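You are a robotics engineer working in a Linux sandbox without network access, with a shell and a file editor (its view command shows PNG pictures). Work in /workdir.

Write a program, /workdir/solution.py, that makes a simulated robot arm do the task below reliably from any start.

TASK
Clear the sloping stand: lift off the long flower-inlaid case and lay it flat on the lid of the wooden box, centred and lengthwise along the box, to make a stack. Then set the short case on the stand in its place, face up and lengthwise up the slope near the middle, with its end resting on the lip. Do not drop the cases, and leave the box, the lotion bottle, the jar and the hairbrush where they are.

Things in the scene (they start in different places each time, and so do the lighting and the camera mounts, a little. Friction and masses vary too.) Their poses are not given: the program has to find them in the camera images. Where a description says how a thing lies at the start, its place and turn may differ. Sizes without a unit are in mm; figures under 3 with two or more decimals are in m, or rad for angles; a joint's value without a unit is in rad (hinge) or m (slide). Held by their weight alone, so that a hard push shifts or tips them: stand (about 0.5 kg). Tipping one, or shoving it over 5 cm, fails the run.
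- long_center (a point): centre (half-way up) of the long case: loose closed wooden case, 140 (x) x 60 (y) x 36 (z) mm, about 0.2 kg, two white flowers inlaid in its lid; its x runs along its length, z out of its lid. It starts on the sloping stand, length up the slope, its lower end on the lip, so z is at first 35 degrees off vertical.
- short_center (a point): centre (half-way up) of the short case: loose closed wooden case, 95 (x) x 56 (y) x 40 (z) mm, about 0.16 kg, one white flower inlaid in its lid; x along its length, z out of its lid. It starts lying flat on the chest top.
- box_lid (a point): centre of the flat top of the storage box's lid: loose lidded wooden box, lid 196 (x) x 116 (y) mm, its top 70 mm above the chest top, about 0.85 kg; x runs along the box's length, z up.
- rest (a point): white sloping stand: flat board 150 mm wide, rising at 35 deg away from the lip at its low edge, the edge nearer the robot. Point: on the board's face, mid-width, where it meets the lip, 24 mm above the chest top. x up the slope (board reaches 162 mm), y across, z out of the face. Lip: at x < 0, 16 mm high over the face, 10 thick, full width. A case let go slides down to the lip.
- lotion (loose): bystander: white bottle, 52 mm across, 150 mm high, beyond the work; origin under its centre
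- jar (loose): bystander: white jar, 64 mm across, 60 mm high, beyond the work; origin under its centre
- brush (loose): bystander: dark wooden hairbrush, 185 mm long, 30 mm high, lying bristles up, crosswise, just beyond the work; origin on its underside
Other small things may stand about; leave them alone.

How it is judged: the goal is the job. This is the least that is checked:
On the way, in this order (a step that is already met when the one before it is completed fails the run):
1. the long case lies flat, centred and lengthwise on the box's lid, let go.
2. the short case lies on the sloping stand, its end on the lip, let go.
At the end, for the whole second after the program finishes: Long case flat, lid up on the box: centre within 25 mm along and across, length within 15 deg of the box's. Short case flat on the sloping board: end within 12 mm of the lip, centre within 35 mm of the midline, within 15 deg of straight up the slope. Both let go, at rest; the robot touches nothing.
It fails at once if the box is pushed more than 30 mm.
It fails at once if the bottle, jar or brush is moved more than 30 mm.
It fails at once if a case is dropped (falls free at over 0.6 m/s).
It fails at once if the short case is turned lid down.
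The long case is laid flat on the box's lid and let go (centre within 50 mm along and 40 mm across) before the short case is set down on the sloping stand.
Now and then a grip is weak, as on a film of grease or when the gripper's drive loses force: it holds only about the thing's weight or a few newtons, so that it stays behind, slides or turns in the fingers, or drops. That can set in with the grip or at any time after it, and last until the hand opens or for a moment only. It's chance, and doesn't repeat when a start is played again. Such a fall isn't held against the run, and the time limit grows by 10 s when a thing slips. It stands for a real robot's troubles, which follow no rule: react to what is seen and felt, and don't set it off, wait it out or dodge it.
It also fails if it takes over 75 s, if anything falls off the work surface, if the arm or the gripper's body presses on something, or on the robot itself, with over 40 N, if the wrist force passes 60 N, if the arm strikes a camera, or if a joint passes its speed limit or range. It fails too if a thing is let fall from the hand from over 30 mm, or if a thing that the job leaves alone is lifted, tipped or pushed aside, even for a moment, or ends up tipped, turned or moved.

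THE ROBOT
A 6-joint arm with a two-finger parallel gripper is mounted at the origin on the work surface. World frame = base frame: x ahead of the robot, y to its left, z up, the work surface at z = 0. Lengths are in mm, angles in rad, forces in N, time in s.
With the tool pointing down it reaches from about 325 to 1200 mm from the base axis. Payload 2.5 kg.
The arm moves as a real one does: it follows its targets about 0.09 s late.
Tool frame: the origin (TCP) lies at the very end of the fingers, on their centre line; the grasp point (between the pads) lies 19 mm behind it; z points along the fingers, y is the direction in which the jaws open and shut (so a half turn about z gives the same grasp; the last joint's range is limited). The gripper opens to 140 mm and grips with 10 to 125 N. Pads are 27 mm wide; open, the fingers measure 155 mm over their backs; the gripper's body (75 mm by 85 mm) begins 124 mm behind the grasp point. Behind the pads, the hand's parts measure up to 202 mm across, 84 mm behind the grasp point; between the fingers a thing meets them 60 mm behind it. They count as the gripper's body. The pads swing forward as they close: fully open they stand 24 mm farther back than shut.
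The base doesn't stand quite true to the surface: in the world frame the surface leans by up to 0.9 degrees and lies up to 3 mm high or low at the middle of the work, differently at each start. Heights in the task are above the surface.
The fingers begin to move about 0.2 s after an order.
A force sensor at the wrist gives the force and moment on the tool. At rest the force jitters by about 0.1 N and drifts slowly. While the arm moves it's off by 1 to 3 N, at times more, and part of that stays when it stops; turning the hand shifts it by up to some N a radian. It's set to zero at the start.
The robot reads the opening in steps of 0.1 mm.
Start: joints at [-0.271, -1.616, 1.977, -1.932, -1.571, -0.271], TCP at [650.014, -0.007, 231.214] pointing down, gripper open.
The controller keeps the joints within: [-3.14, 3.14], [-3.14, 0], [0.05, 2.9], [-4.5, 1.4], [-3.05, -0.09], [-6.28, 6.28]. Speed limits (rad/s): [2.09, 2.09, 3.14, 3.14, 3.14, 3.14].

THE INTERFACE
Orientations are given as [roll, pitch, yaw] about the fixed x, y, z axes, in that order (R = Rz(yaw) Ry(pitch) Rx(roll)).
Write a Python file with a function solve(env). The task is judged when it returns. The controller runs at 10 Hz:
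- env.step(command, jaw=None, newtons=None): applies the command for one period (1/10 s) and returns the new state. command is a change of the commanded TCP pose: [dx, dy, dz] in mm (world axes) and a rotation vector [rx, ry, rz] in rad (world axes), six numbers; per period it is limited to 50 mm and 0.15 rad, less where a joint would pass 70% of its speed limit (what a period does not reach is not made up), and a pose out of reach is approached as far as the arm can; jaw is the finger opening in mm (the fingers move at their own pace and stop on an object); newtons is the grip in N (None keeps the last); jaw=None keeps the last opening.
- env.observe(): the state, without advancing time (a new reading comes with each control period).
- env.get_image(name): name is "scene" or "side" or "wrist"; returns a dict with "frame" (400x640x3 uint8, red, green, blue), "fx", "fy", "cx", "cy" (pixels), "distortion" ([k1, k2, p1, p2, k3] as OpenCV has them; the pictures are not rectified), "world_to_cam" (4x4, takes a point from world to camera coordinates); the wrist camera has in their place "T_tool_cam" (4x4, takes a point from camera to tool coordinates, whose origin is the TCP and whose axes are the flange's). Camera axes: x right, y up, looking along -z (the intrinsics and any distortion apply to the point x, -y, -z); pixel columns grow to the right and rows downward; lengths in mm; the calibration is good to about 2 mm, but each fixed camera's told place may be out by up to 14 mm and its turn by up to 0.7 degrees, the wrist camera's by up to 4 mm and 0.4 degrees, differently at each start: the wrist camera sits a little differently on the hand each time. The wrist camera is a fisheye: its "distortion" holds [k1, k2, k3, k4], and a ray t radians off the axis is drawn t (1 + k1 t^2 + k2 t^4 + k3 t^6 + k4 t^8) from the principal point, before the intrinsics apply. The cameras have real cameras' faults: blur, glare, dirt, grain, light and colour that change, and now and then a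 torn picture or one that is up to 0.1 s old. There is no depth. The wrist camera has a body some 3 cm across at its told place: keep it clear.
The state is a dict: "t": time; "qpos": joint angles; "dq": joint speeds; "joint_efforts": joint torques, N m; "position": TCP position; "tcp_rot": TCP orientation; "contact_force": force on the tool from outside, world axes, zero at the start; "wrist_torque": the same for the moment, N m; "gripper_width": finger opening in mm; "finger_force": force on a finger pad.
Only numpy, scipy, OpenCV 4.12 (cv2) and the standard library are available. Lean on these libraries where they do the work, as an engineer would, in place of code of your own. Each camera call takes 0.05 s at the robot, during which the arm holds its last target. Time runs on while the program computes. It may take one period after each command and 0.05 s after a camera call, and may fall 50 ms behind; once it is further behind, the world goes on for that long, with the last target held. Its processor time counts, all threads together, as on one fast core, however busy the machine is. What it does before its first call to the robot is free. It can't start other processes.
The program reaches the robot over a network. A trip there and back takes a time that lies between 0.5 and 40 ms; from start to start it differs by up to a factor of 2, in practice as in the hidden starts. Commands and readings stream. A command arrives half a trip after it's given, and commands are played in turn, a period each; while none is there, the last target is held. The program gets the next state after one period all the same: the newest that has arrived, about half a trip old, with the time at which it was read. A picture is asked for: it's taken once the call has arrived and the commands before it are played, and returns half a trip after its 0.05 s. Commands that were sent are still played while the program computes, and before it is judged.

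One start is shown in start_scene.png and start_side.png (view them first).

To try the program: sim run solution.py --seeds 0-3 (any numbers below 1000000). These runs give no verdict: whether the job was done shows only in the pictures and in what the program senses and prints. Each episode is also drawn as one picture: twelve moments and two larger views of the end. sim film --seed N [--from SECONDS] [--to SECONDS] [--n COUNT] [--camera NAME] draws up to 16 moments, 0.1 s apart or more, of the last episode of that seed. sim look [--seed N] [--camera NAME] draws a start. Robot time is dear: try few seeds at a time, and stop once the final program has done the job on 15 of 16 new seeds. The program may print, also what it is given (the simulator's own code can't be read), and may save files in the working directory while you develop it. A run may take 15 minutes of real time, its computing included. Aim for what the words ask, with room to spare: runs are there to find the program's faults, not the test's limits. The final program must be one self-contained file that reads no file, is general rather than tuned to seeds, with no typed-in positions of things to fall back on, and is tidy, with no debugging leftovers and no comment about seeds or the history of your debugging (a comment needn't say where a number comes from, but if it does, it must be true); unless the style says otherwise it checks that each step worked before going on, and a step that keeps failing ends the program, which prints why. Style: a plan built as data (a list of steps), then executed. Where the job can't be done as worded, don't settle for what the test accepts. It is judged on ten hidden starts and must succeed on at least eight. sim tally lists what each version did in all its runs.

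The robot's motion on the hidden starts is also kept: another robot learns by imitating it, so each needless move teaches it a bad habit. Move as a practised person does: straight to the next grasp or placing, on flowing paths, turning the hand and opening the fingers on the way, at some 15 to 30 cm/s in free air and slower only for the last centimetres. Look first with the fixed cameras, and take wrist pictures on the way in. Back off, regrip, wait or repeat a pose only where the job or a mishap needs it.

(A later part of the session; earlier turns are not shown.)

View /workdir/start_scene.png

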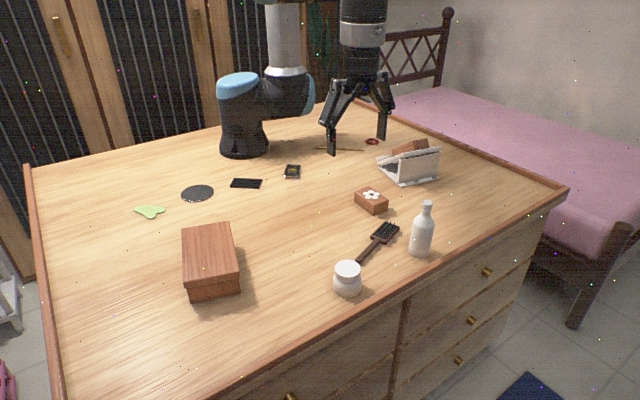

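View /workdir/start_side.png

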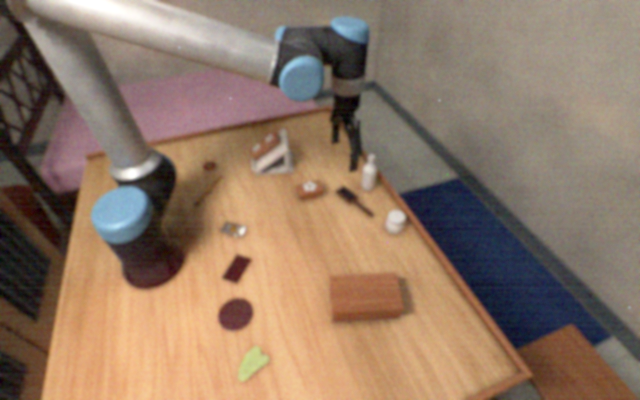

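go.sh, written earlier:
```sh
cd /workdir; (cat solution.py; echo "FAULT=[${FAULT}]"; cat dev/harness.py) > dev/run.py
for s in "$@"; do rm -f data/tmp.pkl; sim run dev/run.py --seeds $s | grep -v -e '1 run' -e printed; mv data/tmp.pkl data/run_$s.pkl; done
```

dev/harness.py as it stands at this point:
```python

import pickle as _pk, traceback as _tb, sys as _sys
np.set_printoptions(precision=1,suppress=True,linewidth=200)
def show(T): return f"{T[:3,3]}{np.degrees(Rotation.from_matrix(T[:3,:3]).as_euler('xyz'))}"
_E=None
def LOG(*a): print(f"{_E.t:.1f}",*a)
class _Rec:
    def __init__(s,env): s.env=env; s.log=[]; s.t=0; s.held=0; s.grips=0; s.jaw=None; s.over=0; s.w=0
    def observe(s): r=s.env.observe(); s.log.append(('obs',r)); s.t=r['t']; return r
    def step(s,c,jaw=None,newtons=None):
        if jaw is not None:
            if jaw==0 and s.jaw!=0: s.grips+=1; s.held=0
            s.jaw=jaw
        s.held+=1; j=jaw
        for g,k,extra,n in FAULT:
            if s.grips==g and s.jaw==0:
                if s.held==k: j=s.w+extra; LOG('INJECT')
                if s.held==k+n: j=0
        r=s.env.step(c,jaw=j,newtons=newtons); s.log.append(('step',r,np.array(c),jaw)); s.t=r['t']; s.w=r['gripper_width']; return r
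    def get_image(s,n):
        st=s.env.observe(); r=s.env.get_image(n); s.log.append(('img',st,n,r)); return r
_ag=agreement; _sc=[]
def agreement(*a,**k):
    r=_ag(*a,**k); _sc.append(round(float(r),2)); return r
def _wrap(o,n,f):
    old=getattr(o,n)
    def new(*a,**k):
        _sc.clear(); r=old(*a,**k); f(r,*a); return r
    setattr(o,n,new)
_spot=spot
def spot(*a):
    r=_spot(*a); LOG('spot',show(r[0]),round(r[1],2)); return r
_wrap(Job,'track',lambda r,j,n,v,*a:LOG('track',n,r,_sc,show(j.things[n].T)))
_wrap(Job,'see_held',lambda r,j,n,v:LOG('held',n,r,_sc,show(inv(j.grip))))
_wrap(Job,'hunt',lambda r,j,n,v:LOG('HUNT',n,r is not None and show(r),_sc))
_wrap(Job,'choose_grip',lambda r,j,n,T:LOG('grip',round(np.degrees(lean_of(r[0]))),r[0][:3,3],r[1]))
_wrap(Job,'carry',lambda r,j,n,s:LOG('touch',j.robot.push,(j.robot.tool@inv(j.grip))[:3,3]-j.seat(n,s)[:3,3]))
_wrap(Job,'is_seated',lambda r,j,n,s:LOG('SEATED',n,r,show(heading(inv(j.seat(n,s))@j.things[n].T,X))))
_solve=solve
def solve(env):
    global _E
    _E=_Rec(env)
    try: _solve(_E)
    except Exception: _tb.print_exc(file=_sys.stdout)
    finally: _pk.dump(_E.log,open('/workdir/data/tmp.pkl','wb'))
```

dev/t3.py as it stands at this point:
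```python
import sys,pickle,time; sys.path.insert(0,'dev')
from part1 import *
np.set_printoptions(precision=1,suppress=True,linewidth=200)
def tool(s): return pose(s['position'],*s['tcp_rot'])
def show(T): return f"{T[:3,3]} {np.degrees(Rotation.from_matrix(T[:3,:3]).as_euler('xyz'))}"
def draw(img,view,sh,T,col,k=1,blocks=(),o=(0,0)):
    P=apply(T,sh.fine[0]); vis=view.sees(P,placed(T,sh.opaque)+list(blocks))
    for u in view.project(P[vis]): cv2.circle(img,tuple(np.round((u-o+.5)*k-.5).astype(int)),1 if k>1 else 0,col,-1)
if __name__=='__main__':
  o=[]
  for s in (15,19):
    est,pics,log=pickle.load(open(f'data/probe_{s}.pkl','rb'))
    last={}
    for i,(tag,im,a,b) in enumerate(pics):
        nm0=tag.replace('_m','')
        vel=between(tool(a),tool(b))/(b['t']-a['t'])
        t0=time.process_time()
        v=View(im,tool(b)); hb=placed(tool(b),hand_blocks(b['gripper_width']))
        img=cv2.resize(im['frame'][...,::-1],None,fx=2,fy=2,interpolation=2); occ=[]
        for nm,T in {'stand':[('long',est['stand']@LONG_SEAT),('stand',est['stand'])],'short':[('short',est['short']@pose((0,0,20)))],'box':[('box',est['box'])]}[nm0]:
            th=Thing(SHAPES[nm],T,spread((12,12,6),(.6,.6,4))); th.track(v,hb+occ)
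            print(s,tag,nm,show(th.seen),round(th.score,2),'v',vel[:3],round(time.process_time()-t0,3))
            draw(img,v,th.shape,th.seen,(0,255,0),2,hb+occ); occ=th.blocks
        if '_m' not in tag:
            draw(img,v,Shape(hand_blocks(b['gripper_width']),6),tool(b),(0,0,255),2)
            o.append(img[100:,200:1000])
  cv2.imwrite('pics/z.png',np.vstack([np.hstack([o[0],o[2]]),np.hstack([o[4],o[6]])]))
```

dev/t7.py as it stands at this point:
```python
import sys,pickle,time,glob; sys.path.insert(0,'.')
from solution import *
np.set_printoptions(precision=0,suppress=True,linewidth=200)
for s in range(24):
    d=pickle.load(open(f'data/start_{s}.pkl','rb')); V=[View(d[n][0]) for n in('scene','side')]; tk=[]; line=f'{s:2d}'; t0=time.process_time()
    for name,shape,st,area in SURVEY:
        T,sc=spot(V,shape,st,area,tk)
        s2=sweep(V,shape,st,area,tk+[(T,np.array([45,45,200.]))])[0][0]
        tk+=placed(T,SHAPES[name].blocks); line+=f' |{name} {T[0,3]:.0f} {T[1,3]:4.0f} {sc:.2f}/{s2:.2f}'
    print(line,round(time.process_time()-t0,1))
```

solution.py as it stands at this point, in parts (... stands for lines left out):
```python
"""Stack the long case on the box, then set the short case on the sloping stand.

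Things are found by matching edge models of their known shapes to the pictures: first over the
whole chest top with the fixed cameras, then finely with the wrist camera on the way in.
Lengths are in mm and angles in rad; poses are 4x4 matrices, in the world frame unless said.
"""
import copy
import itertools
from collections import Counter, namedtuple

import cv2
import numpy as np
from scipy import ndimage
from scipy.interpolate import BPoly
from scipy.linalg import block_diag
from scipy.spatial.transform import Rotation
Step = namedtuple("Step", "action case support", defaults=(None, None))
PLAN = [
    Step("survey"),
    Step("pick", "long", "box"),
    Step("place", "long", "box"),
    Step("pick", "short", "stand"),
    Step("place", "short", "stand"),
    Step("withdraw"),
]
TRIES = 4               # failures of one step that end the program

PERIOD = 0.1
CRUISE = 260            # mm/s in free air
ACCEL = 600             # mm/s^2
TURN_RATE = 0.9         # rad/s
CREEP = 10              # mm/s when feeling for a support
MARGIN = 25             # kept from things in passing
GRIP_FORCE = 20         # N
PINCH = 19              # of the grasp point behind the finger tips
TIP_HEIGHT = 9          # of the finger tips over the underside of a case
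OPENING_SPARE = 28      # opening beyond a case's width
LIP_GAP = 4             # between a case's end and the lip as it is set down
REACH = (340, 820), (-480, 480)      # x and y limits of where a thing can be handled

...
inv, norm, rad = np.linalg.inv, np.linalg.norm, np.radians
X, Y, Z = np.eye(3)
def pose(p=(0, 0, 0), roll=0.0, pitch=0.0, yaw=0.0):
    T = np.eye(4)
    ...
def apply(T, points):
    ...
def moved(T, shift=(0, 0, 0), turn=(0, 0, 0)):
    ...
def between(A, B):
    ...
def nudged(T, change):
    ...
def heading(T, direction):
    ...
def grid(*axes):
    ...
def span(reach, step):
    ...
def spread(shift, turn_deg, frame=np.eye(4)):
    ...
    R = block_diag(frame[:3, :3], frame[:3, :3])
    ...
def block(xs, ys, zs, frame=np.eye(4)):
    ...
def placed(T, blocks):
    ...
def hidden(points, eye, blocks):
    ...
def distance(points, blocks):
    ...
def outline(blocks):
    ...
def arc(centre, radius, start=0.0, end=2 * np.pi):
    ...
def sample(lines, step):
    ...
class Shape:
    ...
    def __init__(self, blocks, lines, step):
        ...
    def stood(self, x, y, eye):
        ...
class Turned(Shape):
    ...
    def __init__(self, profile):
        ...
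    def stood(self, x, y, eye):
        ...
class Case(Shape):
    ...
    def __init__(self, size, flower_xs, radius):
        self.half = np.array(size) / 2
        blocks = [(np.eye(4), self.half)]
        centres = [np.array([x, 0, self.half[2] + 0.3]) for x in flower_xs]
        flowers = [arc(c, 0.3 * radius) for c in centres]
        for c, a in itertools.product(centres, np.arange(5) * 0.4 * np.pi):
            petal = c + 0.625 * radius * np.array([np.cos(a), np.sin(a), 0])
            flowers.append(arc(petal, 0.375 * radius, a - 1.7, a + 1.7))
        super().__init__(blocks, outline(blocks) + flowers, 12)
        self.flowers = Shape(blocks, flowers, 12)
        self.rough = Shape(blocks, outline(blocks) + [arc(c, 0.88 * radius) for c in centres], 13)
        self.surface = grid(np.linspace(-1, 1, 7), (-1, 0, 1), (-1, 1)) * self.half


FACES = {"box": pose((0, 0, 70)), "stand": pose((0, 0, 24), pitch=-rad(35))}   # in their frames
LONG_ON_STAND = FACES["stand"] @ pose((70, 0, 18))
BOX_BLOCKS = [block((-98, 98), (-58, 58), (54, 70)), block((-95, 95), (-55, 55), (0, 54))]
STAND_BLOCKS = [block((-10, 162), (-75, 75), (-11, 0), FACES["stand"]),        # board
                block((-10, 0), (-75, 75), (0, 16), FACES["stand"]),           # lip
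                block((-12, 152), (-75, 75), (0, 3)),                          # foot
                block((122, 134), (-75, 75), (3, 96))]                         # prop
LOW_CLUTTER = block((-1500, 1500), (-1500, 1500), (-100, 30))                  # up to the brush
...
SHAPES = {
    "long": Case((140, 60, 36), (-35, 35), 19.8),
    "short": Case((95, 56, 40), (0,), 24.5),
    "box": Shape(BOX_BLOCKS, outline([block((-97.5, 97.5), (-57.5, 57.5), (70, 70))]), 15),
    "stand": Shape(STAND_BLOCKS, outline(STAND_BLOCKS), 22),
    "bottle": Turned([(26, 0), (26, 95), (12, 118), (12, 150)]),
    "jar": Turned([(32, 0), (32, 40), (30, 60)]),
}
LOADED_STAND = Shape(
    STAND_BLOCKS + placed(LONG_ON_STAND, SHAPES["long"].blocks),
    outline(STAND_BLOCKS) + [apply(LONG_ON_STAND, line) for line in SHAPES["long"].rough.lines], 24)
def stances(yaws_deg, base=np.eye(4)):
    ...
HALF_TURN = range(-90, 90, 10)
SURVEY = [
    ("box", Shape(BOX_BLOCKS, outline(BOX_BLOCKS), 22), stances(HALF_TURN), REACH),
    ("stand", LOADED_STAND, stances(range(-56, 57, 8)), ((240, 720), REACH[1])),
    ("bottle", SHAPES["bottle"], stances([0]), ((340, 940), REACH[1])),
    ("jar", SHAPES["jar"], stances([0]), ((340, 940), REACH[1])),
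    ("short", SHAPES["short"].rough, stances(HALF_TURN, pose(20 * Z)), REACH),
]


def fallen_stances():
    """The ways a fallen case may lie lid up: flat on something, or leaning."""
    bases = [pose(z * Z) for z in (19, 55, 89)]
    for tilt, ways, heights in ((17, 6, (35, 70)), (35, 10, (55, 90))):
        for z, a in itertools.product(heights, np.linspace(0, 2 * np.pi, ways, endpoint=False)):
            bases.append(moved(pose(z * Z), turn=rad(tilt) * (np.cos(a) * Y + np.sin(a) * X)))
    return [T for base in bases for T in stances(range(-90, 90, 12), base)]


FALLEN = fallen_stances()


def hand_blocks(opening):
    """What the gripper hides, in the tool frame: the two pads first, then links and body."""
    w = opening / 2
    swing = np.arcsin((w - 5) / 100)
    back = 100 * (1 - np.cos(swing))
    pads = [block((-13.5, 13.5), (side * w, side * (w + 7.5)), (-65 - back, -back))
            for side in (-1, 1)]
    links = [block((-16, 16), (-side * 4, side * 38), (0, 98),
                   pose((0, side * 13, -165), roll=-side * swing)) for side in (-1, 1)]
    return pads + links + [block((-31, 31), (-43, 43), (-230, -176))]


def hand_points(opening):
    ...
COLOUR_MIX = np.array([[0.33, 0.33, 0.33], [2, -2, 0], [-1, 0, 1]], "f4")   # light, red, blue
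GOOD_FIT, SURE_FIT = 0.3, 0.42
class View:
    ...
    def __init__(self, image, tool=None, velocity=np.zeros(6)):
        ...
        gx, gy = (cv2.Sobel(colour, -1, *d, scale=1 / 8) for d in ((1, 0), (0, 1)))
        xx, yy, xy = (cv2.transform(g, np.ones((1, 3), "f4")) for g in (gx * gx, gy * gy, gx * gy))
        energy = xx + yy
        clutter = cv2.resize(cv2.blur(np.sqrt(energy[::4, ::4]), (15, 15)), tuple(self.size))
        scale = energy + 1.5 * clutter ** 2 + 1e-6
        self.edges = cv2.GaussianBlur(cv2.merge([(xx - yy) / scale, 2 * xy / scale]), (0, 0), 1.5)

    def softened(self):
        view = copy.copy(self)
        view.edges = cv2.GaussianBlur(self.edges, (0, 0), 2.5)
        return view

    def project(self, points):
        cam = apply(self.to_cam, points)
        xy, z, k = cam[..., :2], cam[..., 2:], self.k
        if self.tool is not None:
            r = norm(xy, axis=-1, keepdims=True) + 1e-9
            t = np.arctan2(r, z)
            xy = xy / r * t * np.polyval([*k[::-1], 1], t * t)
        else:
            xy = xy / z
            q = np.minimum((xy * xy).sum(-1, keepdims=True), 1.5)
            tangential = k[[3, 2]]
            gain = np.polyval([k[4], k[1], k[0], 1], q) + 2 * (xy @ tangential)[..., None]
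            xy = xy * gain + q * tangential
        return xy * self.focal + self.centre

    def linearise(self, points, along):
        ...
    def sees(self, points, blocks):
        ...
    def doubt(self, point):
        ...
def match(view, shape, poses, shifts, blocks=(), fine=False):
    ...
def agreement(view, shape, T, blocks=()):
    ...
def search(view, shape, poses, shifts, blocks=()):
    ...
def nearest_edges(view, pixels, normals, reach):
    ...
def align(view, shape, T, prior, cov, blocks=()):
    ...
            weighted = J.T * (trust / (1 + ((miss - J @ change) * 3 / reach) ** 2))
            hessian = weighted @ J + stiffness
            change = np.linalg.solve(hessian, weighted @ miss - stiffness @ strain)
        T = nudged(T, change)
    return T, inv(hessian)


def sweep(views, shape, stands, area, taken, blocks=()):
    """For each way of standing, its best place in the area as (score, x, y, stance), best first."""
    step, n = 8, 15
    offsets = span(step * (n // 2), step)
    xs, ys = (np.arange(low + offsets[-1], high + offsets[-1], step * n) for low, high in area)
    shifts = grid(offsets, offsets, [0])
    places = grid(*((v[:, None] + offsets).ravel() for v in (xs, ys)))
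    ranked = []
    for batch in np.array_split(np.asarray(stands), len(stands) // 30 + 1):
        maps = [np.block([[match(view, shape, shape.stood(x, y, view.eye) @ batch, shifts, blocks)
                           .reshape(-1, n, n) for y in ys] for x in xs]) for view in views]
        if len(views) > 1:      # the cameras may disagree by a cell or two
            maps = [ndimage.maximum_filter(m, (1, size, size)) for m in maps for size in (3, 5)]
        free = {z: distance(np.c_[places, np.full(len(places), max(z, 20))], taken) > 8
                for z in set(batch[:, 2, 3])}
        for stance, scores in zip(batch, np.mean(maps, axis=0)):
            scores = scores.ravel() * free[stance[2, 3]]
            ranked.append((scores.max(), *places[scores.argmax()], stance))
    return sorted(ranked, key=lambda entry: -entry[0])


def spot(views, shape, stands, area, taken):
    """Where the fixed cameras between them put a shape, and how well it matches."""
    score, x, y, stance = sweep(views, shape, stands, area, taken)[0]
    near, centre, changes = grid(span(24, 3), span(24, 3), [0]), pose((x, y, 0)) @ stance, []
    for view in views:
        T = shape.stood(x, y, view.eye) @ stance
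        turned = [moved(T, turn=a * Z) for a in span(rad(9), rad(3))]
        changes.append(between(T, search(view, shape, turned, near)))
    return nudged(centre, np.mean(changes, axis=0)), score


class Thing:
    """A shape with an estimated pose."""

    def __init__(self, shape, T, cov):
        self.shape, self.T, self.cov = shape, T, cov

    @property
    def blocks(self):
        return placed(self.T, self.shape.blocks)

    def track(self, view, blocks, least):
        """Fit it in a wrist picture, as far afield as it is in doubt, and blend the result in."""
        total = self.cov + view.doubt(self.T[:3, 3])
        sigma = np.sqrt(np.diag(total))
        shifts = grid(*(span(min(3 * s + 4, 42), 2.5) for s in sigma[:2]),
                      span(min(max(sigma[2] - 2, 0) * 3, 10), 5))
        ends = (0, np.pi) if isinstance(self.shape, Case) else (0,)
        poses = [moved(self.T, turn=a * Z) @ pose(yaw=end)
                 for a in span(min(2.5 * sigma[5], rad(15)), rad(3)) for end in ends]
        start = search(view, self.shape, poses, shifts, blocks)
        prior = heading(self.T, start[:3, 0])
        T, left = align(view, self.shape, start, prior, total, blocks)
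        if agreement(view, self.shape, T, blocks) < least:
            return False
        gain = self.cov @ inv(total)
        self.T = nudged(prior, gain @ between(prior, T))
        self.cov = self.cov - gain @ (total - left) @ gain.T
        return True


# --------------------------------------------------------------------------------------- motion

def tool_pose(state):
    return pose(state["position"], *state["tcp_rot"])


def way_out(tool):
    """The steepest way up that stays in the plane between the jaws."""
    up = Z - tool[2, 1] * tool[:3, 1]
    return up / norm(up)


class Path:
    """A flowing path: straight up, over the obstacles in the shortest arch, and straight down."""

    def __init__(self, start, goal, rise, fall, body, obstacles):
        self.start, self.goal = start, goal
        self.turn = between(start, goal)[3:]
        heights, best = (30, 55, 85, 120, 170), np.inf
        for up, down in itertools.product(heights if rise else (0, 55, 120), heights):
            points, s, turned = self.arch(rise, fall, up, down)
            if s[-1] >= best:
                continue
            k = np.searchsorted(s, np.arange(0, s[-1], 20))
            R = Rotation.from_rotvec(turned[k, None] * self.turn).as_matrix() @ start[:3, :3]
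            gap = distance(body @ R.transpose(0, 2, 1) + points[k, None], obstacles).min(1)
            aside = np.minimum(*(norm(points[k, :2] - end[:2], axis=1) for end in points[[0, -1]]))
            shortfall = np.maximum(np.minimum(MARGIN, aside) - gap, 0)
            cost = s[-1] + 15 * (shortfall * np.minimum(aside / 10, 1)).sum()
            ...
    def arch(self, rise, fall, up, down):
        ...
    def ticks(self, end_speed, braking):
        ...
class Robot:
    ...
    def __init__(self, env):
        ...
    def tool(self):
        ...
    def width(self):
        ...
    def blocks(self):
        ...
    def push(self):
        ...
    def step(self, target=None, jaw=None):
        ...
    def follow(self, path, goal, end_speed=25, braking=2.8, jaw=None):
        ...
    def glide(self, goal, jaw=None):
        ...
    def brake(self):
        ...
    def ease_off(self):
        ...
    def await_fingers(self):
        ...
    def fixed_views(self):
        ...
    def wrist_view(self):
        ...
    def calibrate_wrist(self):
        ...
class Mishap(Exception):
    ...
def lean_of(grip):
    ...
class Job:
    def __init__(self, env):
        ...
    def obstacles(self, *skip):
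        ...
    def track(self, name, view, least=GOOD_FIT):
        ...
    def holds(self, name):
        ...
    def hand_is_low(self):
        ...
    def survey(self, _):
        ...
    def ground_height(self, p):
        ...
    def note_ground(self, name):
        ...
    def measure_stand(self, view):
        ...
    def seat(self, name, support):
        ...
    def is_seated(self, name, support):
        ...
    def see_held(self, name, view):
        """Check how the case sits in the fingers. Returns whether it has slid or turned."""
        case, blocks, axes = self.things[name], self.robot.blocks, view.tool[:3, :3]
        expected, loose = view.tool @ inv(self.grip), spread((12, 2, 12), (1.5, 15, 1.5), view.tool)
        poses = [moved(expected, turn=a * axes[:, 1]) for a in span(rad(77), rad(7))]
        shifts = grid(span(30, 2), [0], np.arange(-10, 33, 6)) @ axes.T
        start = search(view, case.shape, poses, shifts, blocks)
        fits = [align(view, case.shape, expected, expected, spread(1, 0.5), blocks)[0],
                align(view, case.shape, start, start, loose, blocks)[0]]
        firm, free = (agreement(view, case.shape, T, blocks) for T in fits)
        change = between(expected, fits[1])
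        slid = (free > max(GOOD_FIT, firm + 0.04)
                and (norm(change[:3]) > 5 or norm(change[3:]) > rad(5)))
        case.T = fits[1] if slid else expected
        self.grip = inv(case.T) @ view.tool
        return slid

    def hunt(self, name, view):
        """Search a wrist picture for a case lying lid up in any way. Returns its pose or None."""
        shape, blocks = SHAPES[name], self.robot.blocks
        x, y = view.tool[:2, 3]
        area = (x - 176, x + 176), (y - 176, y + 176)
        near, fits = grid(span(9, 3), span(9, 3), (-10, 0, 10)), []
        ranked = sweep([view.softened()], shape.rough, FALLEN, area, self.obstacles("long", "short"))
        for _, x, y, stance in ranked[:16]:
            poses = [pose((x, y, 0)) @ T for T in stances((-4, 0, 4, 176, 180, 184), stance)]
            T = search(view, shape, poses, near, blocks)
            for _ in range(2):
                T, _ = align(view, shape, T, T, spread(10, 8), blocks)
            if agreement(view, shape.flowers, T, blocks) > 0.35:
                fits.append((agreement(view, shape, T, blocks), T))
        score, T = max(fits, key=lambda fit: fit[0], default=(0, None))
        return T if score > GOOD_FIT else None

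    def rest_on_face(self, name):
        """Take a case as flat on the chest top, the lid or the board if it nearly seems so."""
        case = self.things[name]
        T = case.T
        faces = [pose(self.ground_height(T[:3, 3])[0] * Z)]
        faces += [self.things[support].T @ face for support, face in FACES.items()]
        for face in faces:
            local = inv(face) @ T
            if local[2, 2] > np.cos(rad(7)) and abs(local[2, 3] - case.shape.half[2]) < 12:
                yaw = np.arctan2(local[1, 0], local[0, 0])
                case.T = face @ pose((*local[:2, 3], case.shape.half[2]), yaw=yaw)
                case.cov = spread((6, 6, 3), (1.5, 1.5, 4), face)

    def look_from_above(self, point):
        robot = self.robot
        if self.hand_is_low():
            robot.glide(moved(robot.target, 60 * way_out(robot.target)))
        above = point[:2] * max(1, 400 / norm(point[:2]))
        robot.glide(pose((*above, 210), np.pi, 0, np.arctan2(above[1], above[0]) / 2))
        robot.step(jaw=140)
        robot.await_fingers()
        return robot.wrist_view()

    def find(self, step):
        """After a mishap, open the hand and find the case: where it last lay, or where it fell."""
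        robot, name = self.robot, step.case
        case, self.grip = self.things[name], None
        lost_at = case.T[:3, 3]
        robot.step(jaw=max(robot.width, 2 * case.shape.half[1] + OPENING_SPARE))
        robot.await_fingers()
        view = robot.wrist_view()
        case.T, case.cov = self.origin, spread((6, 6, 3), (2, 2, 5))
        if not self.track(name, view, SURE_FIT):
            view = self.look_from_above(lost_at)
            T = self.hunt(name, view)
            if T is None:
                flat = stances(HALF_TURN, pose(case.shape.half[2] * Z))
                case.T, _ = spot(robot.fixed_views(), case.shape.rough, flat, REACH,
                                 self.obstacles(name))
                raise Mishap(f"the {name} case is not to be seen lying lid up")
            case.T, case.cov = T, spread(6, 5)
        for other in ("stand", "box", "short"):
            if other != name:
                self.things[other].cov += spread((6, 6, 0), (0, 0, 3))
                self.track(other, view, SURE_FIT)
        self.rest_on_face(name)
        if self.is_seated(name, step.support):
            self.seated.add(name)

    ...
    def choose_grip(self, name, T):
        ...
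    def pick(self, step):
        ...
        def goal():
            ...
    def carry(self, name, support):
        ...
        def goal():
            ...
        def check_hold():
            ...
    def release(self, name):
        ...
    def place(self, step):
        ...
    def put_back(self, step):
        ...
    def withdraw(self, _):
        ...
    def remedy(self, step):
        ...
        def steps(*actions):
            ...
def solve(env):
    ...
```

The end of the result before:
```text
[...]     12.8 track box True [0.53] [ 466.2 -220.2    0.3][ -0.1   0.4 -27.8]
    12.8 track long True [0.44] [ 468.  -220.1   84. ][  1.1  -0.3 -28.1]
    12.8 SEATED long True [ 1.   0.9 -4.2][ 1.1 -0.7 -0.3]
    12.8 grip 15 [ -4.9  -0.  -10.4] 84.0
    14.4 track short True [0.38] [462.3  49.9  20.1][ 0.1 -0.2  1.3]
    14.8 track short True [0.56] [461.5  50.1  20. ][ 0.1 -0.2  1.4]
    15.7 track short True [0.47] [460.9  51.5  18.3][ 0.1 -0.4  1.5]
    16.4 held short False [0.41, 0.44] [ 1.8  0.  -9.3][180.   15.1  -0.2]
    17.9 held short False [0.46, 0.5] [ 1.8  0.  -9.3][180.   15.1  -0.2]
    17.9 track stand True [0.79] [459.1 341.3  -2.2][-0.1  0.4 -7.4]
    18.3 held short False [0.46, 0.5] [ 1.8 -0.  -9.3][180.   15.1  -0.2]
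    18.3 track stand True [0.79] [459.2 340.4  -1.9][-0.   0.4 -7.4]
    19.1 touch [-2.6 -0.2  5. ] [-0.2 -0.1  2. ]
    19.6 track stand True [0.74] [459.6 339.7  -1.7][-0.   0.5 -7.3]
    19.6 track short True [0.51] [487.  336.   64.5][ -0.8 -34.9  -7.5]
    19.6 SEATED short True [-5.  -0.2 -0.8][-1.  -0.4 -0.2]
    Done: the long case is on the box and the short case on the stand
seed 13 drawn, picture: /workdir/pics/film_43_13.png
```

```bash
cd /workdir; cp data/run_6.pkl data/inj_6.pkl; cat > dev/t9.py <<'E'
import sys,pickle,time,glob; sys.path.insert(0,'.')
from solution import *
np.set_printoptions(precision=1,suppress=True,linewidth=200)
L=pickle.load(open('data/inj_6.pkl','rb')); o=[]
for e in L:
    if e[0]=='img' and e[2]=='wrist' and 15.5<e[1]['t']<21:
        v=View(e[3],tool_pose(e[1])); img=e[3]['frame'][...,::-1].copy()
        if e[1]['gripper_width']>130:
            x,y=v.tool[:2,3]
            r=sweep([v.softened()],SHAPES['short'].rough,FALLEN,((x-176,x+176),(y-176,y+176)),[])
            for sc,x,y,st in r[:30]:
                u=v.project(np.array([[x,y,st[2,3]]]))[0]; cv2.circle(img,tuple(u.astype(int)),3,(0,255,0))
            print([(round(a[0],2),a[1],a[2]) for a in r[:3]],[(i,round(a[0],2)) for i,a in enumerate(r) if np.hypot(a[1]-471,a[2]+32)<20][:4])
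        o.append(img)
o+=[o[0]*0]*(-len(o)%2)
cv2.imwrite('pics/z.png',np.vstack([np.hstack(o[i:i+2]) for i in range(0,len(o),2)]))
E
python3 dev/t9.py
```

View /workdir/pics/z.png

```text
[(np.float32(0.23), np.float64(575.9184341720797), np.float64(-195.13650913897828)), (np.float32(0.22), np.float64(575.9184341720797), np.float64(-203.13650913897828)), (np.float32(0.2), np.float64(583.9184341720797), np.float64(-203.13650913897828))] [(10, np.float32(0.19)), (75, np.float32(0.16)), (76, np.float32(0.16)), (139, np.float32(0.14))]
[(np.float32(0.23), np.float64(575.9157199678225), np.float64(-195.13679694479694)), (np.float32(0.21), np.float64(575.9157199678225), np.float64(-203.13679694479694)), (np.float32(0.21), np.float64(583.9157199678225), np.float64(-203.13679694479694))] [(3, np.float32(0.2)), (53, np.float32(0.16)), (84, np.float32(0.16)), (86, np.float32(0.15))]
[(np.float32(0.22), np.float64(579.9976953512028), np.float64(-187.47951891671482)), (np.float32(0.22), np.float64(579.9976953512028), np.float64(-203.47951891671482)), (np.float32(0.21), np.float64(475.99769535120276), np.float64(-35.479518916714824))] [(2, np.float32(0.21)), (10, np.float32(0.2)), (15, np.float32(0.18)), (16, np.float32(0.18))]
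```

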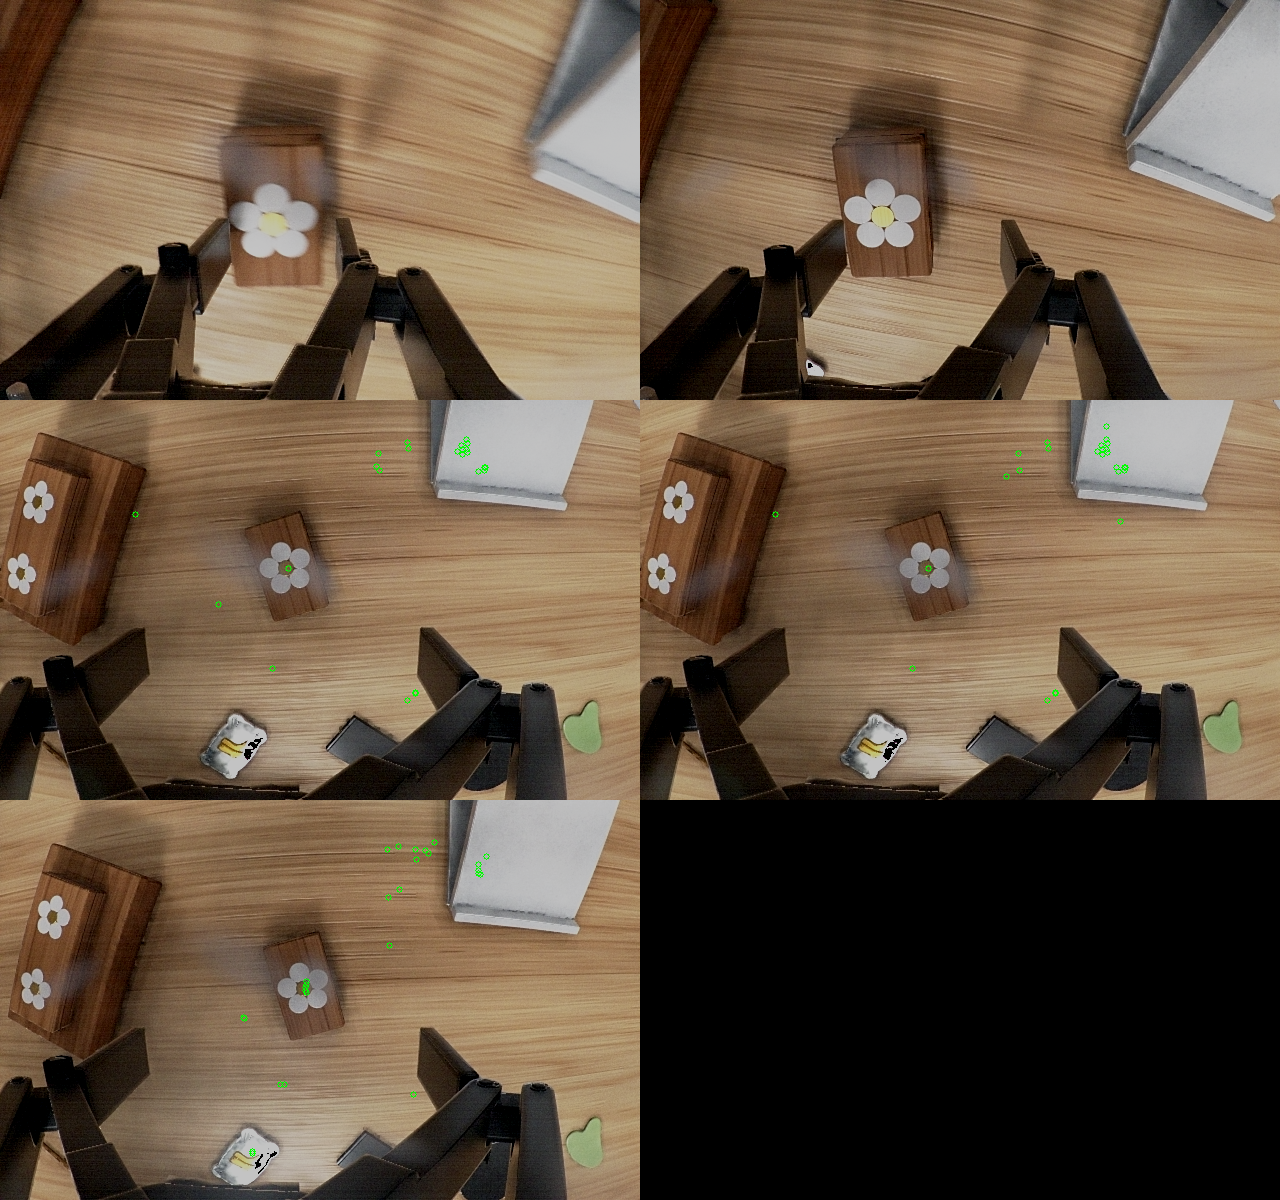

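```bash
cd /workdir; python3 - <<'E'
s=open('/workdir/solution.py').read()
def R(a,b):
    global s
    assert a in s,a
    s=s.replace(a,b)
R('import copy\n','')
R('GRIP_FORCE = 20 ','GRIP_FORCE = 16 ')
a=s.index('    def softened'); b=s.index('    def project'); s=s[:a]+s[b:]
R('''        centres = [np.array([x, 0, self.half[2] + 0.3]) for x in flower_xs]
''','''        centres = [np.array([x, 0, self.half[2] + 0.3]) for x in flower_xs]
        self.flower_centres, self.flower_radius = centres, radius
''')
R('''    return [T for base in bases for T in stances(range(-90, 90, 12), base)]''','''    return np.array([T for base in bases for T in stances(range(-90, 90, 8), base)])''')
R('''    bases = [pose(z * Z) for z in (19, 55, 89)]
    for tilt, ways, heights in ((17, 6, (35, 70)), (35, 10, (55, 90))):''','''    bases = [pose(z * Z) for z in (19, 55, 89)]
    for tilt, ways, heights in ((17, 6, (30, 60, 95)), (35, 12, (40, 65, 95))):''')
a=s.index('def sweep('); b=s.index('class Thing')
s=s[:a]+'''def spot(views, shape, stands, area, taken):
    """The best place in the area for a shape, by the fixed cameras, and how well it matches."""
    step, n = 8, 15
    offsets = span(step * (n // 2), step)
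    xs, ys = (np.arange(low + offsets[-1], high + offsets[-1], step * n) for low, high in area)
    shifts, stands = grid(offsets, offsets, [0]), np.asarray(stands)
    maps = [np.block([[match(view, shape, shape.stood(x, y, view.eye) @ stands, shifts)
                       .reshape(-1, n, n) for y in ys] for x in xs]) for view in views]
    # The cameras may disagree by a cell or two.
    scores = np.mean([ndimage.maximum_filter(m, (1, size, size)) for m in maps for size in (3, 5)],
                     axis=0).reshape(len(stands), -1)
    places = grid(*((v[:, None] + offsets).ravel() for v in (xs, ys)), [20])
    scores *= distance(places, taken) > 8
    k, m = np.unravel_index(scores.argmax(), scores.shape)
    (x, y, _), near, changes = places[m], grid(span(24, 3), span(24, 3), [0]), []
    for view in views:
        T = shape.stood(x, y, view.eye) @ stands[k]
        turned = [moved(T, turn=a * Z) for a in span(rad(9), rad(3))]
        changes.append(between(T, search(view, shape, turned, near)))
    return nudged(pose((x, y, 0)) @ stands[k], np.mean(changes, axis=0)), scores.max()


def shows_flowers(view, case, T, blocks):
    return agreement(view, case.flowers, T, blocks) > GOOD_FIT


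def flower_spots(view, radius, ignored):
    """Points on the sight lines to the things under the wrist camera most like a flower."""
    xs, ys = (c + span(260, 2) for c in view.tool[:2, 3])
    points = grid(xs, ys, [60])
    pixels = view.project(points).reshape(len(xs), len(ys), 2).astype("f4")
    colour = np.log(cv2.remap(view.rgb, pixels, None, cv2.INTER_LINEAR,
                              borderMode=cv2.BORDER_REPLICATE) + 8)
    whiteness = 2 * colour[..., 2] - colour[..., 0]
    reach = span(1.25 * radius, 2)
    r = np.hypot(*np.meshgrid(reach, reach)) / radius
    likeness = cv2.matchTemplate(np.pad(whiteness, len(reach) // 2, "edge"),
                                 ((r > 0.3) & (r < 0.88)).astype("f4"), cv2.TM_CCOEFF_NORMED)
    peaks = np.flatnonzero((likeness == ndimage.maximum_filter(likeness, 15)) & (likeness > 0.3))
    peaks = peaks[np.argsort(-likeness.flat[peaks])]
    beyond = view.eye + 1.3 * (points[peaks] - view.eye)
    return points[peaks][view.sees(beyond, ignored)][:4]


def hunt(view, case, blocks, ignored):
    """Search a wrist picture for a case lying lid up in any way. Returns its pose or None."""
    near, best, found = grid(span(6, 2), span(6, 2), (-10, 0, 10)), GOOD_FIT, None
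    for point, centre in itertools.product(flower_spots(view, case.flower_radius, ignored),
                                           case.flower_centres):
        poses, ray = FALLEN.copy(), point - view.eye
        flowers = poses[:, :3, :3] @ centre + poses[:, :3, 3]
        poses[:, :3, 3] += view.eye + np.outer((flowers[:, 2] - view.eye[2]) / ray[2], ray) - flowers
        scores = np.concatenate([match(view, case.rough, batch, near[::7] * [0.5, 0.5, 0]).max(1)
                                 for batch in np.array_split(poses, 25)])
        for start in poses[np.argsort(-scores)[:4]]:
            T = search(view, case, stances((-4, 0, 4, 176, 180, 184), start), near, blocks)
            for _ in range(2):
                T, _ = align(view, case, T, T, spread(10, 8), blocks)
            score = agreement(view, case, T, blocks)
            if score > best and shows_flowers(view, case, T, blocks):
                best, found = score, T
    return found


'''+s[b:]
R("near[::7] * [0.5, 0.5, 0]","slack")
R("    near, best, found = grid(span(6, 2), span(6, 2), (-10, 0, 10)), GOOD_FIT, None\n","    slack, near = grid(span(2, 2), span(2, 2), [0]), grid(span(6, 2), span(6, 2), (-10, 0, 10))\n    best, found = GOOD_FIT, None\n")
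a=s.index('    def hunt(self'); b=s.index('    def rest_on_face'); s=s[:a]+s[b:]
R('''        if not self.track(name, view, SURE_FIT):
            view = self.look_from_above(lost_at)
            T = self.hunt(name, view)
''','''        if not (self.track(name, view) and shows_flowers(view, case.shape, case.T, robot.blocks)):
            view = self.look_from_above(lost_at)
            done = [b for other in self.seated for b in self.things[other].blocks]
            T = hunt(view, case.shape, robot.blocks, done)
''')
R('''        slid = (free > max(GOOD_FIT, firm + 0.04)
                and (norm(change[:3]) > 5 or norm(change[3:]) > rad(5)))''','''        slid = (free > max(GOOD_FIT, firm + 0.04)
                and (norm(change[:3]) > 5 or norm(change[3:]) > rad(5))
                and shows_flowers(view, case.shape, fits[1], blocks))''')
R('np.arange(-10, 33, 6)','np.arange(-10, 39, 6)')
R('''        case.T, case.cov = self.origin, spread((6, 6, 3), (2, 2, 5))''','''        case.T, case.cov = self.origin, spread((12, 12, 4), (2, 2, 6))''')
open('/workdir/solution.py','w').write(s)
h=open('dev/harness.py').read()
h=h.replace("_wrap(Job,'hunt',lambda r,j,n,v:LOG('HUNT',n,r is not None and show(r),_sc))","_wrap(_sys.modules.get(__name__) if 0 else type('o',(),{}),'mro',lambda *a:0)\n_hunt=hunt\ndef hunt(*a):\n    _sc.clear(); r=_hunt(*a); LOG('HUNT',r is not None and show(r),_sc); return r").replace("_wrap(_sys.modules.get(__name__) if 0 else type('o',(),{}),'mro',lambda *a:0)\n","")
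open('dev/harness.py','w').write(h)
E
cat > dev/t10.py <<'E'
import sys,pickle,time,glob; sys.path.insert(0,'.'); sys.path.insert(0,'dev')
from solution import *
np.set_printoptions(precision=1,suppress=True,linewidth=200)
def show(T): return 'None' if T is None else f"{T[:3,3]} {np.degrees(Rotation.from_matrix(T[:3,:3]).as_euler('xyz'))}"
def H(tag,im,st,names):
    v=View(im,tool_pose(st)); b=placed(v.tool,hand_blocks(st['gripper_width']))
    for n in names:
        t=time.process_time(); T=hunt(v,SHAPES[n],b,[]); print(tag,n,show(T),T is not None and round(float(agreement(v,SHAPES[n],T,b)),2),round(time.process_time()-t,2))
for s in range(24):
    d=pickle.load(open(f'data/start_{s}.pkl','rb')); H(s,d['wrist'][0],d['s'],['short']+['long']*(s in(0,6,21,23,18,4,2)))
for f,n in (('inj_6',['short']),('run_2',['short','long'])):
  for e in pickle.load(open(f'data/{f}.pkl','rb')):
    if e[0]=='img' and e[2]=='wrist' and e[1]['t']>3 and e[1]['gripper_width']>130: H(f+' %.1f'%e[1]['t'],e[3],e[1],n)
for s in (15,19):
    est,pics,log=pickle.load(open(f'data/probe_{s}.pkl','rb')); r=[p for p in pics if '_m' not in p[0]]; H('probe',r[2][1],r[2][3],['long'])
E
export OMP_NUM_THREADS=1 OPENBLAS_NUM_THREADS=1; python3 dev/t10.py
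```

```text
0 short [579.6  68.3  14.6] [-0.9 -0.9  5.9] 0.47 0.42
0 long None False 0.93
1 short [536.8 117.3  24.2] [-7.7 -3.8 -8.7] 0.42 0.4
2 short [495.9  14.6   9.3] [ 3.2  0.2 10.4] 0.49 0.39
2 long None False 0.9
3 short [616.5 -61.9  11.3] [ 0.7 -1.7 21. ] 0.5 0.33
4 short [454.1  64.   15.6] [-2.2 -0.4  7.8] 0.3 0.36
4 long None False 0.96
5 short [483.4  99.9  12.1] [-4.9 -1.8 29.1] 0.44 0.36
6 short [469.9 -30.4  20.7] [-0.6 -0.5 16. ] 0.48 0.37
6 long None False 0.97
7 short [578.5  32.   15. ] [-0.7 -1.2 15.4] 0.46 0.32
8 short [ 594.2 -118.6    0.2] [-19.2  10.1 -17.2] 0.4 0.35
9 short [488.7  86.2  11.4] [-4.7 -1.2  9.1] 0.4 0.37
10 short [490.3 211.2  21.4] [  53.     7.8 -164.9] 0.55 0.34
11 short [482.2  81.7   8.6] [-0.2 -2.1 17.2] 0.5 0.37
12 short None False 0.36
13 short [461.4  49.6  20.3] [1.7 2.7 1.1] 0.44 0.37
14 short [637.   71.2  47.6] [16.   4.4 -3.1] 0.49 0.37
15 short [480.2 -40.9  11. ] [ 2.3  2.3 -1.6] 0.44 0.36
16 short [577.2 125.   21.7] [ 2.3 -2.2 42.2] 0.48 0.38
17 short [509.2  35.4  13.5] [  0.4  -1.1 -33.6] 0.41 0.37
18 short [556.9  52.7  29.6] [  1.3  -6.4 -11.8] 0.43 0.36
18 long None False 0.95
19 short [523.8  53.8   9.7] [ 0.5 -0.5  9.9] 0.46 0.36
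20 short [ 566.4 -104.7    8.9] [ 0.1 -1.6 17.4] 0.43 0.38
21 short [644.6 -67.3  57.4] [ -4.1  17.7 -10.5] 0.46 0.39
21 long None False 0.99
22 short None False 0.36
23 short [469.   55.4  27.3] [ 1.4 -0.3 -1. ] 0.45 0.36
23 long [ 627.8 -257.6   76.7] [ -0.1 -34.7 -12.9] 0.51 0.89
inj_6 18.9 short [474.3 -31.9  23.9] [ 2.8 -1.2 14.7] 0.43 0.39
inj_6 20.0 short [474.  -30.8  22.7] [ 5.5 -1.4 14.6] 0.44 0.37
inj_6 20.7 short [473.9 -32.8  22.9] [ 1.   0.7 14.5] 0.47 0.37
run_2 8.4 short [498.2  10.4  12.5] [0.6 0.2 8. ] 0.42 0.4
run_2 8.4 long [590.7 101.4   9.2] [  2.3   2.2 -27.7] 0.48 0.97
run_2 23.0 short None False 0.36
run_2 23.0 long None False 0.93
run_2 26.1 short None False 0.35
run_2 26.1 long None False 0.93
run_2 27.9 short None False 0.38
run_2 27.9 long None False 0.91
run_2 29.7 short None False 0.39
run_2 29.7 long None False 0.93
probe long [ 468.1 -290.4   71.8] [  2.8 -35.2 -16.3] 0.59 0.94
probe long [390.2 254.3  71.6] [  2.6 -35.3 -15.8] 0.55 0.92
```

```bash
cd /workdir; python3 - <<'E'
s=open('/workdir/solution.py').read()
def R(a,b):
    global s
    assert a in s,a
    s=s.replace(a,b)
a=s.index('def fallen_stances'); b=s.index('def hand_blocks')
s=s[:a]+'''def leaning_stances():
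    """Ways in which a fallen case may lie lid up on or against other things."""
    bases = [pose(z * Z) for z in (40, 60)]
    for tilt, ways, heights in ((17, 6, (30, 60, 95)), (35, 12, (45, 85))):
        for z, a in itertools.product(heights, np.linspace(0, 2 * np.pi, ways, endpoint=False)):
            bases.append(moved(pose(z * Z), turn=rad(tilt) * (np.cos(a) * Y + np.sin(a) * X)))
    return np.array([T for base in bases for T in stances(range(-90, 90, 8), base)])


LEANING = leaning_stances()


'''+s[b:]
a=s.index('def hunt('); b=s.index('class Thing')
s=s[:a]+'''def on_sight_line(view, case, poses, normal, point, centre):
    """The poses, slid across the normal to put a flower's centre in line with the point.

    They are returned best match first.
    """
    poses, ray = np.array(poses), point - view.eye
    flowers = poses[:, :3, :3] @ centre + poses[:, :3, 3] - view.eye
    poses[:, :3, 3] += np.outer(flowers @ normal / (ray @ normal), ray) - flowers
    slack = grid(span(2, 2), span(2, 2), [0])
    scores = np.concatenate([match(view, case.rough, batch, slack).max(1)
                             for batch in np.array_split(poses, len(poses) // 40 + 1)])
    return poses[np.argsort(-scores)]


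def hunt(view, case, faces, blocks, ignored):
    """Search a wrist picture for a case lying lid up, and return it as a Thing, or None.

    Lying flat on one of the faces, each given as (pose, blocks), is preferred to leaning.
    """
    guesses = []
    for point, centre in itertools.product(flower_spots(view, case.flower_radius, ignored),
                                           case.flower_centres):
        for T in on_sight_line(view, case, LEANING, Z, point, centre)[:3]:
            guesses.append((T, spread(9, 6), 0))
        for face, solid in faces:
            flat = stances(range(-90, 90, 5), face @ pose(case.half * Z))
            T = on_sight_line(view, case, flat, face[:3, 2], point, centre)[0]
            if distance(apply(T, -case.half * Z), solid) < 8:
                guesses.append((T, spread((6, 6, 3), (1, 1, 4), T), 0.07))
    near, best, found = grid(span(6, 2), span(6, 2), [0]), 0.36, None
    for start, cov, bonus in guesses:
        start = search(view, case, stances((-4, 0, 4, 176, 180, 184), start), near, blocks)
        T, _ = align(view, case, start, start, cov, blocks)
        score = bonus + np.mean([agreement(view, s, T, blocks) for s in (case, case.flowers)])
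        if score > best and shows_flowers(view, case, T, blocks):
            best, found = score, Thing(case, T, cov)
    return found


'''+s[b:]
a=s.index('    def rest_on_face'); b=s.index('    def look_from_above'); s=s[:a]+s[b:]
R('''            done = [b for other in self.seated for b in self.things[other].blocks]
            T = hunt(view, case.shape, robot.blocks, done)
            if T is None:''','''            faces = [(pose(self.ground_height(lost_at)[0] * Z), [LOW_CLUTTER])]
            faces += [(self.things[s].T @ face, self.things[s].blocks) for s, face in FACES.items()]
            done = [b for other in self.seated for b in self.things[other].blocks]
            found = hunt(view, case.shape, faces, robot.blocks, done)
            if found is None:''')
R('''            case.T, case.cov = T, spread(6, 5)
''','''            self.things[name] = found
''')
R('''        self.rest_on_face(name)
''','')
# move Thing ahead of the searches
a=s.index('class Thing'); b=s.index('# ----',a); th=s[a:b]; s=s[:a]+s[b:]
a=s.index('def spot('); s=s[:a]+th+s[a:]
open('/workdir/solution.py','w').write(s)
E
sed -i 's/r is not None and show(r)/r is not None and show(r.T)/' dev/harness.py
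sed -i 's/T=hunt(v,SHAPES\[n\],b,\[\]);/T=hunt(v,SHAPES[n],[(pose(-2*Z),[LOW_CLUTTER])],b,[]); T=T and T.T;/' dev/t10.py
export OMP_NUM_THREADS=1 OPENBLAS_NUM_THREADS=1; python3 dev/t10.py
```

```text
0 short [580.   68.1  16.5] [-0.5 -0.4  6. ] 0.47 0.26
0 long None False 0.61
1 short [531.7 122.7  15.3] [-0.3 -0.3 -8.3] 0.41 0.26
2 short [498.8  13.5  15.4] [ 0.5  0.1 10.5] 0.47 0.26
2 long None False 0.61
3 short [617.4 -62.1  17. ] [ 0.  -0.3 21.3] 0.5 0.23
4 short [455.6  63.4  18.5] [-0.4 -0.2  7.9] 0.31 0.25
4 long None False 0.62
5 short [484.4 100.   16.7] [-0.7 -0.4 30.1] 0.43 0.25
6 short [468.9 -30.4  19. ] [-0.4 -0.1 16. ] 0.48 0.26
6 long None False 0.66
7 short [578.8  31.7  17.1] [-0.2 -0.2 15.5] 0.46 0.22
8 short [ 603.5 -110.1   16.1] [  0.1  -0.  -16.8] 0.38 0.24
9 short [489.8  86.7  15.4] [-0.3 -0.3  8.9] 0.4 0.25
10 short [624.7  87.1  16.5] [-0.2  0.  24.5] 0.44 0.24
11 short [484.9  80.4  15.2] [ 0.1 -0.6 17.4] 0.48 0.25
12 short None False 0.24
13 short [461.5  49.7  17. ] [ 0.4 -0.2  1.1] 0.43 0.25
14 short [632.8  71.9  17.4] [ 0.2  0.1 -5.1] 0.45 0.25
15 short [483.7 -40.9  17.4] [ 0.2  0.8 -1.1] 0.44 0.26
16 short [575.9 125.5  18.1] [ 0.9 -0.1 43. ] 0.47 0.26
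17 short [510.3  35.2  16.7] [  0.   -0.3 -33.6] 0.41 0.26
18 short [550.5  54.4  19.1] [  0.3  -0.4 -11.6] 0.43 0.27
18 long None False 0.64
19 short [526.2  52.9  15.9] [ 0.2 -0.3  9.8] 0.45 0.26
20 short [ 568.2 -103.9   16.1] [-0.3 -0.3 17.7] 0.43 0.26
21 short [645.9 -71.3  16.2] [-0.9  0.2 -9.7] 0.46 0.26
21 long None False 0.66
22 short None False 0.25
23 short [463.1  56.6  17.3] [ 0.3  0.4 -1.1] 0.44 0.25
23 long [ 628.1 -256.9   77.9] [ -0.6 -34.9 -12.7] 0.51 0.62
inj_6 18.9 short [473.8 -32.2  20.1] [ 0.3  0.  14.9] 0.4 0.26
inj_6 20.0 short [473.7 -32.3  19.9] [ 0.3  0.1 14.9] 0.4 0.26
inj_6 20.7 short [473.5 -32.8  19.6] [-0.   0.1 14.7] 0.45 0.27
run_2 8.4 short [499.6  11.5  17. ] [0.2 0.2 7.8] 0.41 0.26
run_2 8.4 long [591.5 100.9  13.2] [  0.3   0.1 -27.5] 0.48 0.65
run_2 23.0 short None False 0.24
run_2 23.0 long None False 0.61
run_2 26.1 short None False 0.25
run_2 26.1 long None False 0.64
run_2 27.9 short None False 0.26
run_2 27.9 long None False 0.61
run_2 29.7 short None False 0.25
run_2 29.7 long None False 0.61
probe long [ 467.7 -290.    70. ] [  2.2 -34.9 -16.2] 0.6 0.65
probe long [390.2 254.2  72.1] [  2.4 -35.2 -15.7] 0.55 0.66
```

```bash
cd /workdir; bash dev/go.sh 100 101 102 103 104 105 106 107 108 109 > data/b1.txt; grep -E 'ran|peaks|False \[[0-9.]*\] |touch|SEATED|recover|Done|Stop|Error|held .* True|HUNT' data/b1.txt | sed 's/(forces.*limit)//'; grep grip data/b1.txt | awk '{print $3,$NF}' | sort | uniq -c
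```

```text
seed 100: ran (17.78 s, 0.82 s of it while the program computed)
  peaks : {'wrist_N': 11.07, 'joint_speed': 0.38}
    8.0 touch [-2.2  0.5 11. ] [ 0.2 -0.  -1.7]
    8.5 SEATED long True [-1.7 -0.1 -1. ][ 1.8  1.4 -0. ]
    15.1 touch [-2.3  0.9  4.9] [-0.   0.1 -2. ]
    15.6 SEATED short True [-5.9 -0.3 -3.4][-0.5 -0.9 -0. ]
    Done: the long case is on the box and the short case on the stand
seed 101: ran (19.54 s, 0.73 s of it while the program computed)
  peaks : {'wrist_N': 14.12, 'joint_speed': 0.24}
    9.2 touch [-4.5  3.1 15.1] [ 0.1 -0.1 -0.6]
    9.7 SEATED long True [-0.5 -0.6 -0.5][-1.6  0.5  0.2]
    16.9 touch [-2.3 -0.5  4.7] [-0.1 -0.  -1.1]
    17.4 SEATED short True [-5.7 -0.7 -2.7][-0.1 -1.  -0. ]
    Done: the long case is on the box and the short case on the stand
seed 102: ran (17.49 s, 0.75 s of it while the program computed)
  peaks : {'wrist_N': 18.23, 'joint_speed': 0.34}
    7.4 touch [ 0.7 -0.3  8.7] [ 0.1  0.  -0.9]
    7.9 SEATED long True [-2.2 -1.4 -1.5][-2.1  0.9  0. ]
    11.4 held short True [0.05, 0.49, 0.61] [4.9 0.8 1.6][179.3  13.5  -0.9]
    place: the short case has shifted in the fingers; recovering
    14.8 touch [-3.4  0.8  7.4] [-0.1  0.   0.9]
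    15.3 SEATED short True [-5.5  0.5 -0.7][-0.  -0.5  0. ]
    Done: the long case is on the box and the short case on the stand
seed 103: ran (17.87 s, 0.87 s of it while the program computed)
  peaks : {'wrist_N': 28.51, 'joint_speed': 0.33}
    8.1 touch [-2.5  2.4 18.6] [ 0.2 -0.3 -2.4]
    8.6 SEATED long True [ 0.1 -0.4 -0.1][ 0.1  0.8 -0.1]
    15.2 touch [-2.1 -0.4  3.6] [-0.1 -0.  -0.9]
    15.7 SEATED short True [-5.4 -0.7 -2.5][ 0.  -0.8 -0.1]
    Done: the long case is on the box and the short case on the stand
seed 104: ran (23.47 s, 1.07 s of it while the program computed)
  peaks : {'wrist_N': 5.68, 'joint_speed': 0.29}
    4.6 held long True [0.16, 0.55, 0.59] [-7.   2.3 26.7][179.4  14.7  -1.1]
    place: the long case has shifted in the fingers; recovering
    5.7 track box False [0.0] [599.5 209.   -0.9][  0.   0. -30.]
    5.7 track short False [0.24] [617.    7.5  17.6][ 0.   0.  -4.5]
    5.7 SEATED long False [ 268.3 -449.5  -15.6][ -0.1 -33.4  17.7]
    12.2 touch [-0.3 -1.3  4.8] [-0.  -0.  -0.9]
    12.7 SEATED long True [ 0.4 -1.9  1.1][-2.6  0.4  0.3]
    16.1 held short True [0.02, 0.47, 0.4] [ 4.8 -0.2  2.2][-179.8   15.7    0.2]
    place: the short case has shifted in the fingers; recovering
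    18.5 held short True [0.48, 0.53, 0.58] [ 5.2  0.8 -2.9][179.   12.3  -0.6]
    place: the short case has shifted in the fingers; recovering
    20.8 touch [-2.7  0.6  8. ] [-0.  -0.1  2.2]
    21.3 SEATED short True [-4.1  0.6 -0.6][-0.5 -1.3 -0.2]
    Done: the long case is on the box and the short case on the stand
seed 105: ran (17.75 s, 0.82 s of it while the program computed)
  peaks : {'wrist_N': 9.61, 'joint_speed': 0.37}
    8.3 touch [ 0.6 -0.   4.6] [0.1 0.  0.1]
    8.8 SEATED long True [2.  0.3 0.9][-1.7  0.5  0.2]
    15.0 touch [-1.9  0.   4.3] [ 0.  -0.1  0.2]
    15.5 SEATED short True [-5.3 -1.   0.4][-1.6 -1.9 -0.2]
    Done: the long case is on the box and the short case on the stand
seed 106: ran (18.42 s, 0.78 s of it while the program computed)
  peaks : {'wrist_N': 17.02, 'joint_speed': 0.3}
    8.2 touch [-2.9  1.6 12.6] [-0.   0.  -1.9]
    8.7 SEATED long True [-1.1  1.  -2.3][0.8 2.2 0.1]
    15.7 touch [-3.8 -1.   9.4] [ 0.  -0.  -1.8]
    16.2 SEATED short True [-4.3 -0.8 -1. ][-0.9 -0.4 -0. ]
    Done: the long case is on the box and the short case on the stand
seed 107: ran (22.58 s, 0.93 s of it while the program computed)
  peaks : {'wrist_N': 15.03, 'joint_speed': 0.33}
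    9.4 touch [-2.2 -0.8 11.7] [ 0.  0. -3.]
    9.9 SEATED long True [-3.1 -0.4 -1.4][-0.3  1.6  0.5]
    14.0 held short True [0.12, 0.49, 0.48] [12.6  0.2 18.1][179.9  14.5   0.2]
    place: the short case has shifted in the fingers; recovering
    15.1 track box False [0.0] [492.6 298.8  -5. ][-0.   0.3 43.9]
    15.1 SEATED short False [-26.3 291.8 -39.9][-0.8 31.7 -3.7]
    19.9 touch [-1.9 -0.2  4.5] [-0.   0.   2.1]
    20.4 SEATED short True [-4.4 -0.9 -0.6][-0.6 -0.7 -0.2]
    Done: the long case is on the box and the short case on the stand
seed 108: ran (19.54 s, 0.73 s of it while the program computed)
  peaks : {'wrist_N': 13.16, 'joint_speed': 0.32}
    9.5 touch [-2.9 -0.4 11.4] [-0.1 -0.  -2.9]
    10.0 SEATED long True [0.1 0.5 0.1][ 1.1  0.7 -0.1]
    16.8 touch [-4.   1.7  6.9] [-0.1  0.1 -1. ]
    17.3 SEATED short True [-7.  -0.9 -1.7][ 0.6 -0.3 -0.1]
    Done: the long case is on the box and the short case on the stand
seed 109: ran (18.36 s, 0.85 s of it while the program computed)
  peaks : {'wrist_N': 48.56, 'joint_speed': 0.31}
    8.3 touch [-4.6  8.3 33. ] [ 0.4 -0.6  8.4]
    8.8 SEATED long True [-1.1 -1.  -0. ][-1.4  0.6 -1.1]
    15.7 touch [-2.4 -0.1  5.4] [-0.1 -0.  -0. ]
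    16.1 SEATED short True [-4.5 -2.7 -0.6][-0.  -0.8 -0.1]
    Done: the long case is on the box and the short case on the stand
      1 0 84.0
      1 15 74.0
      9 15 84.0
     11 15 88.0
```

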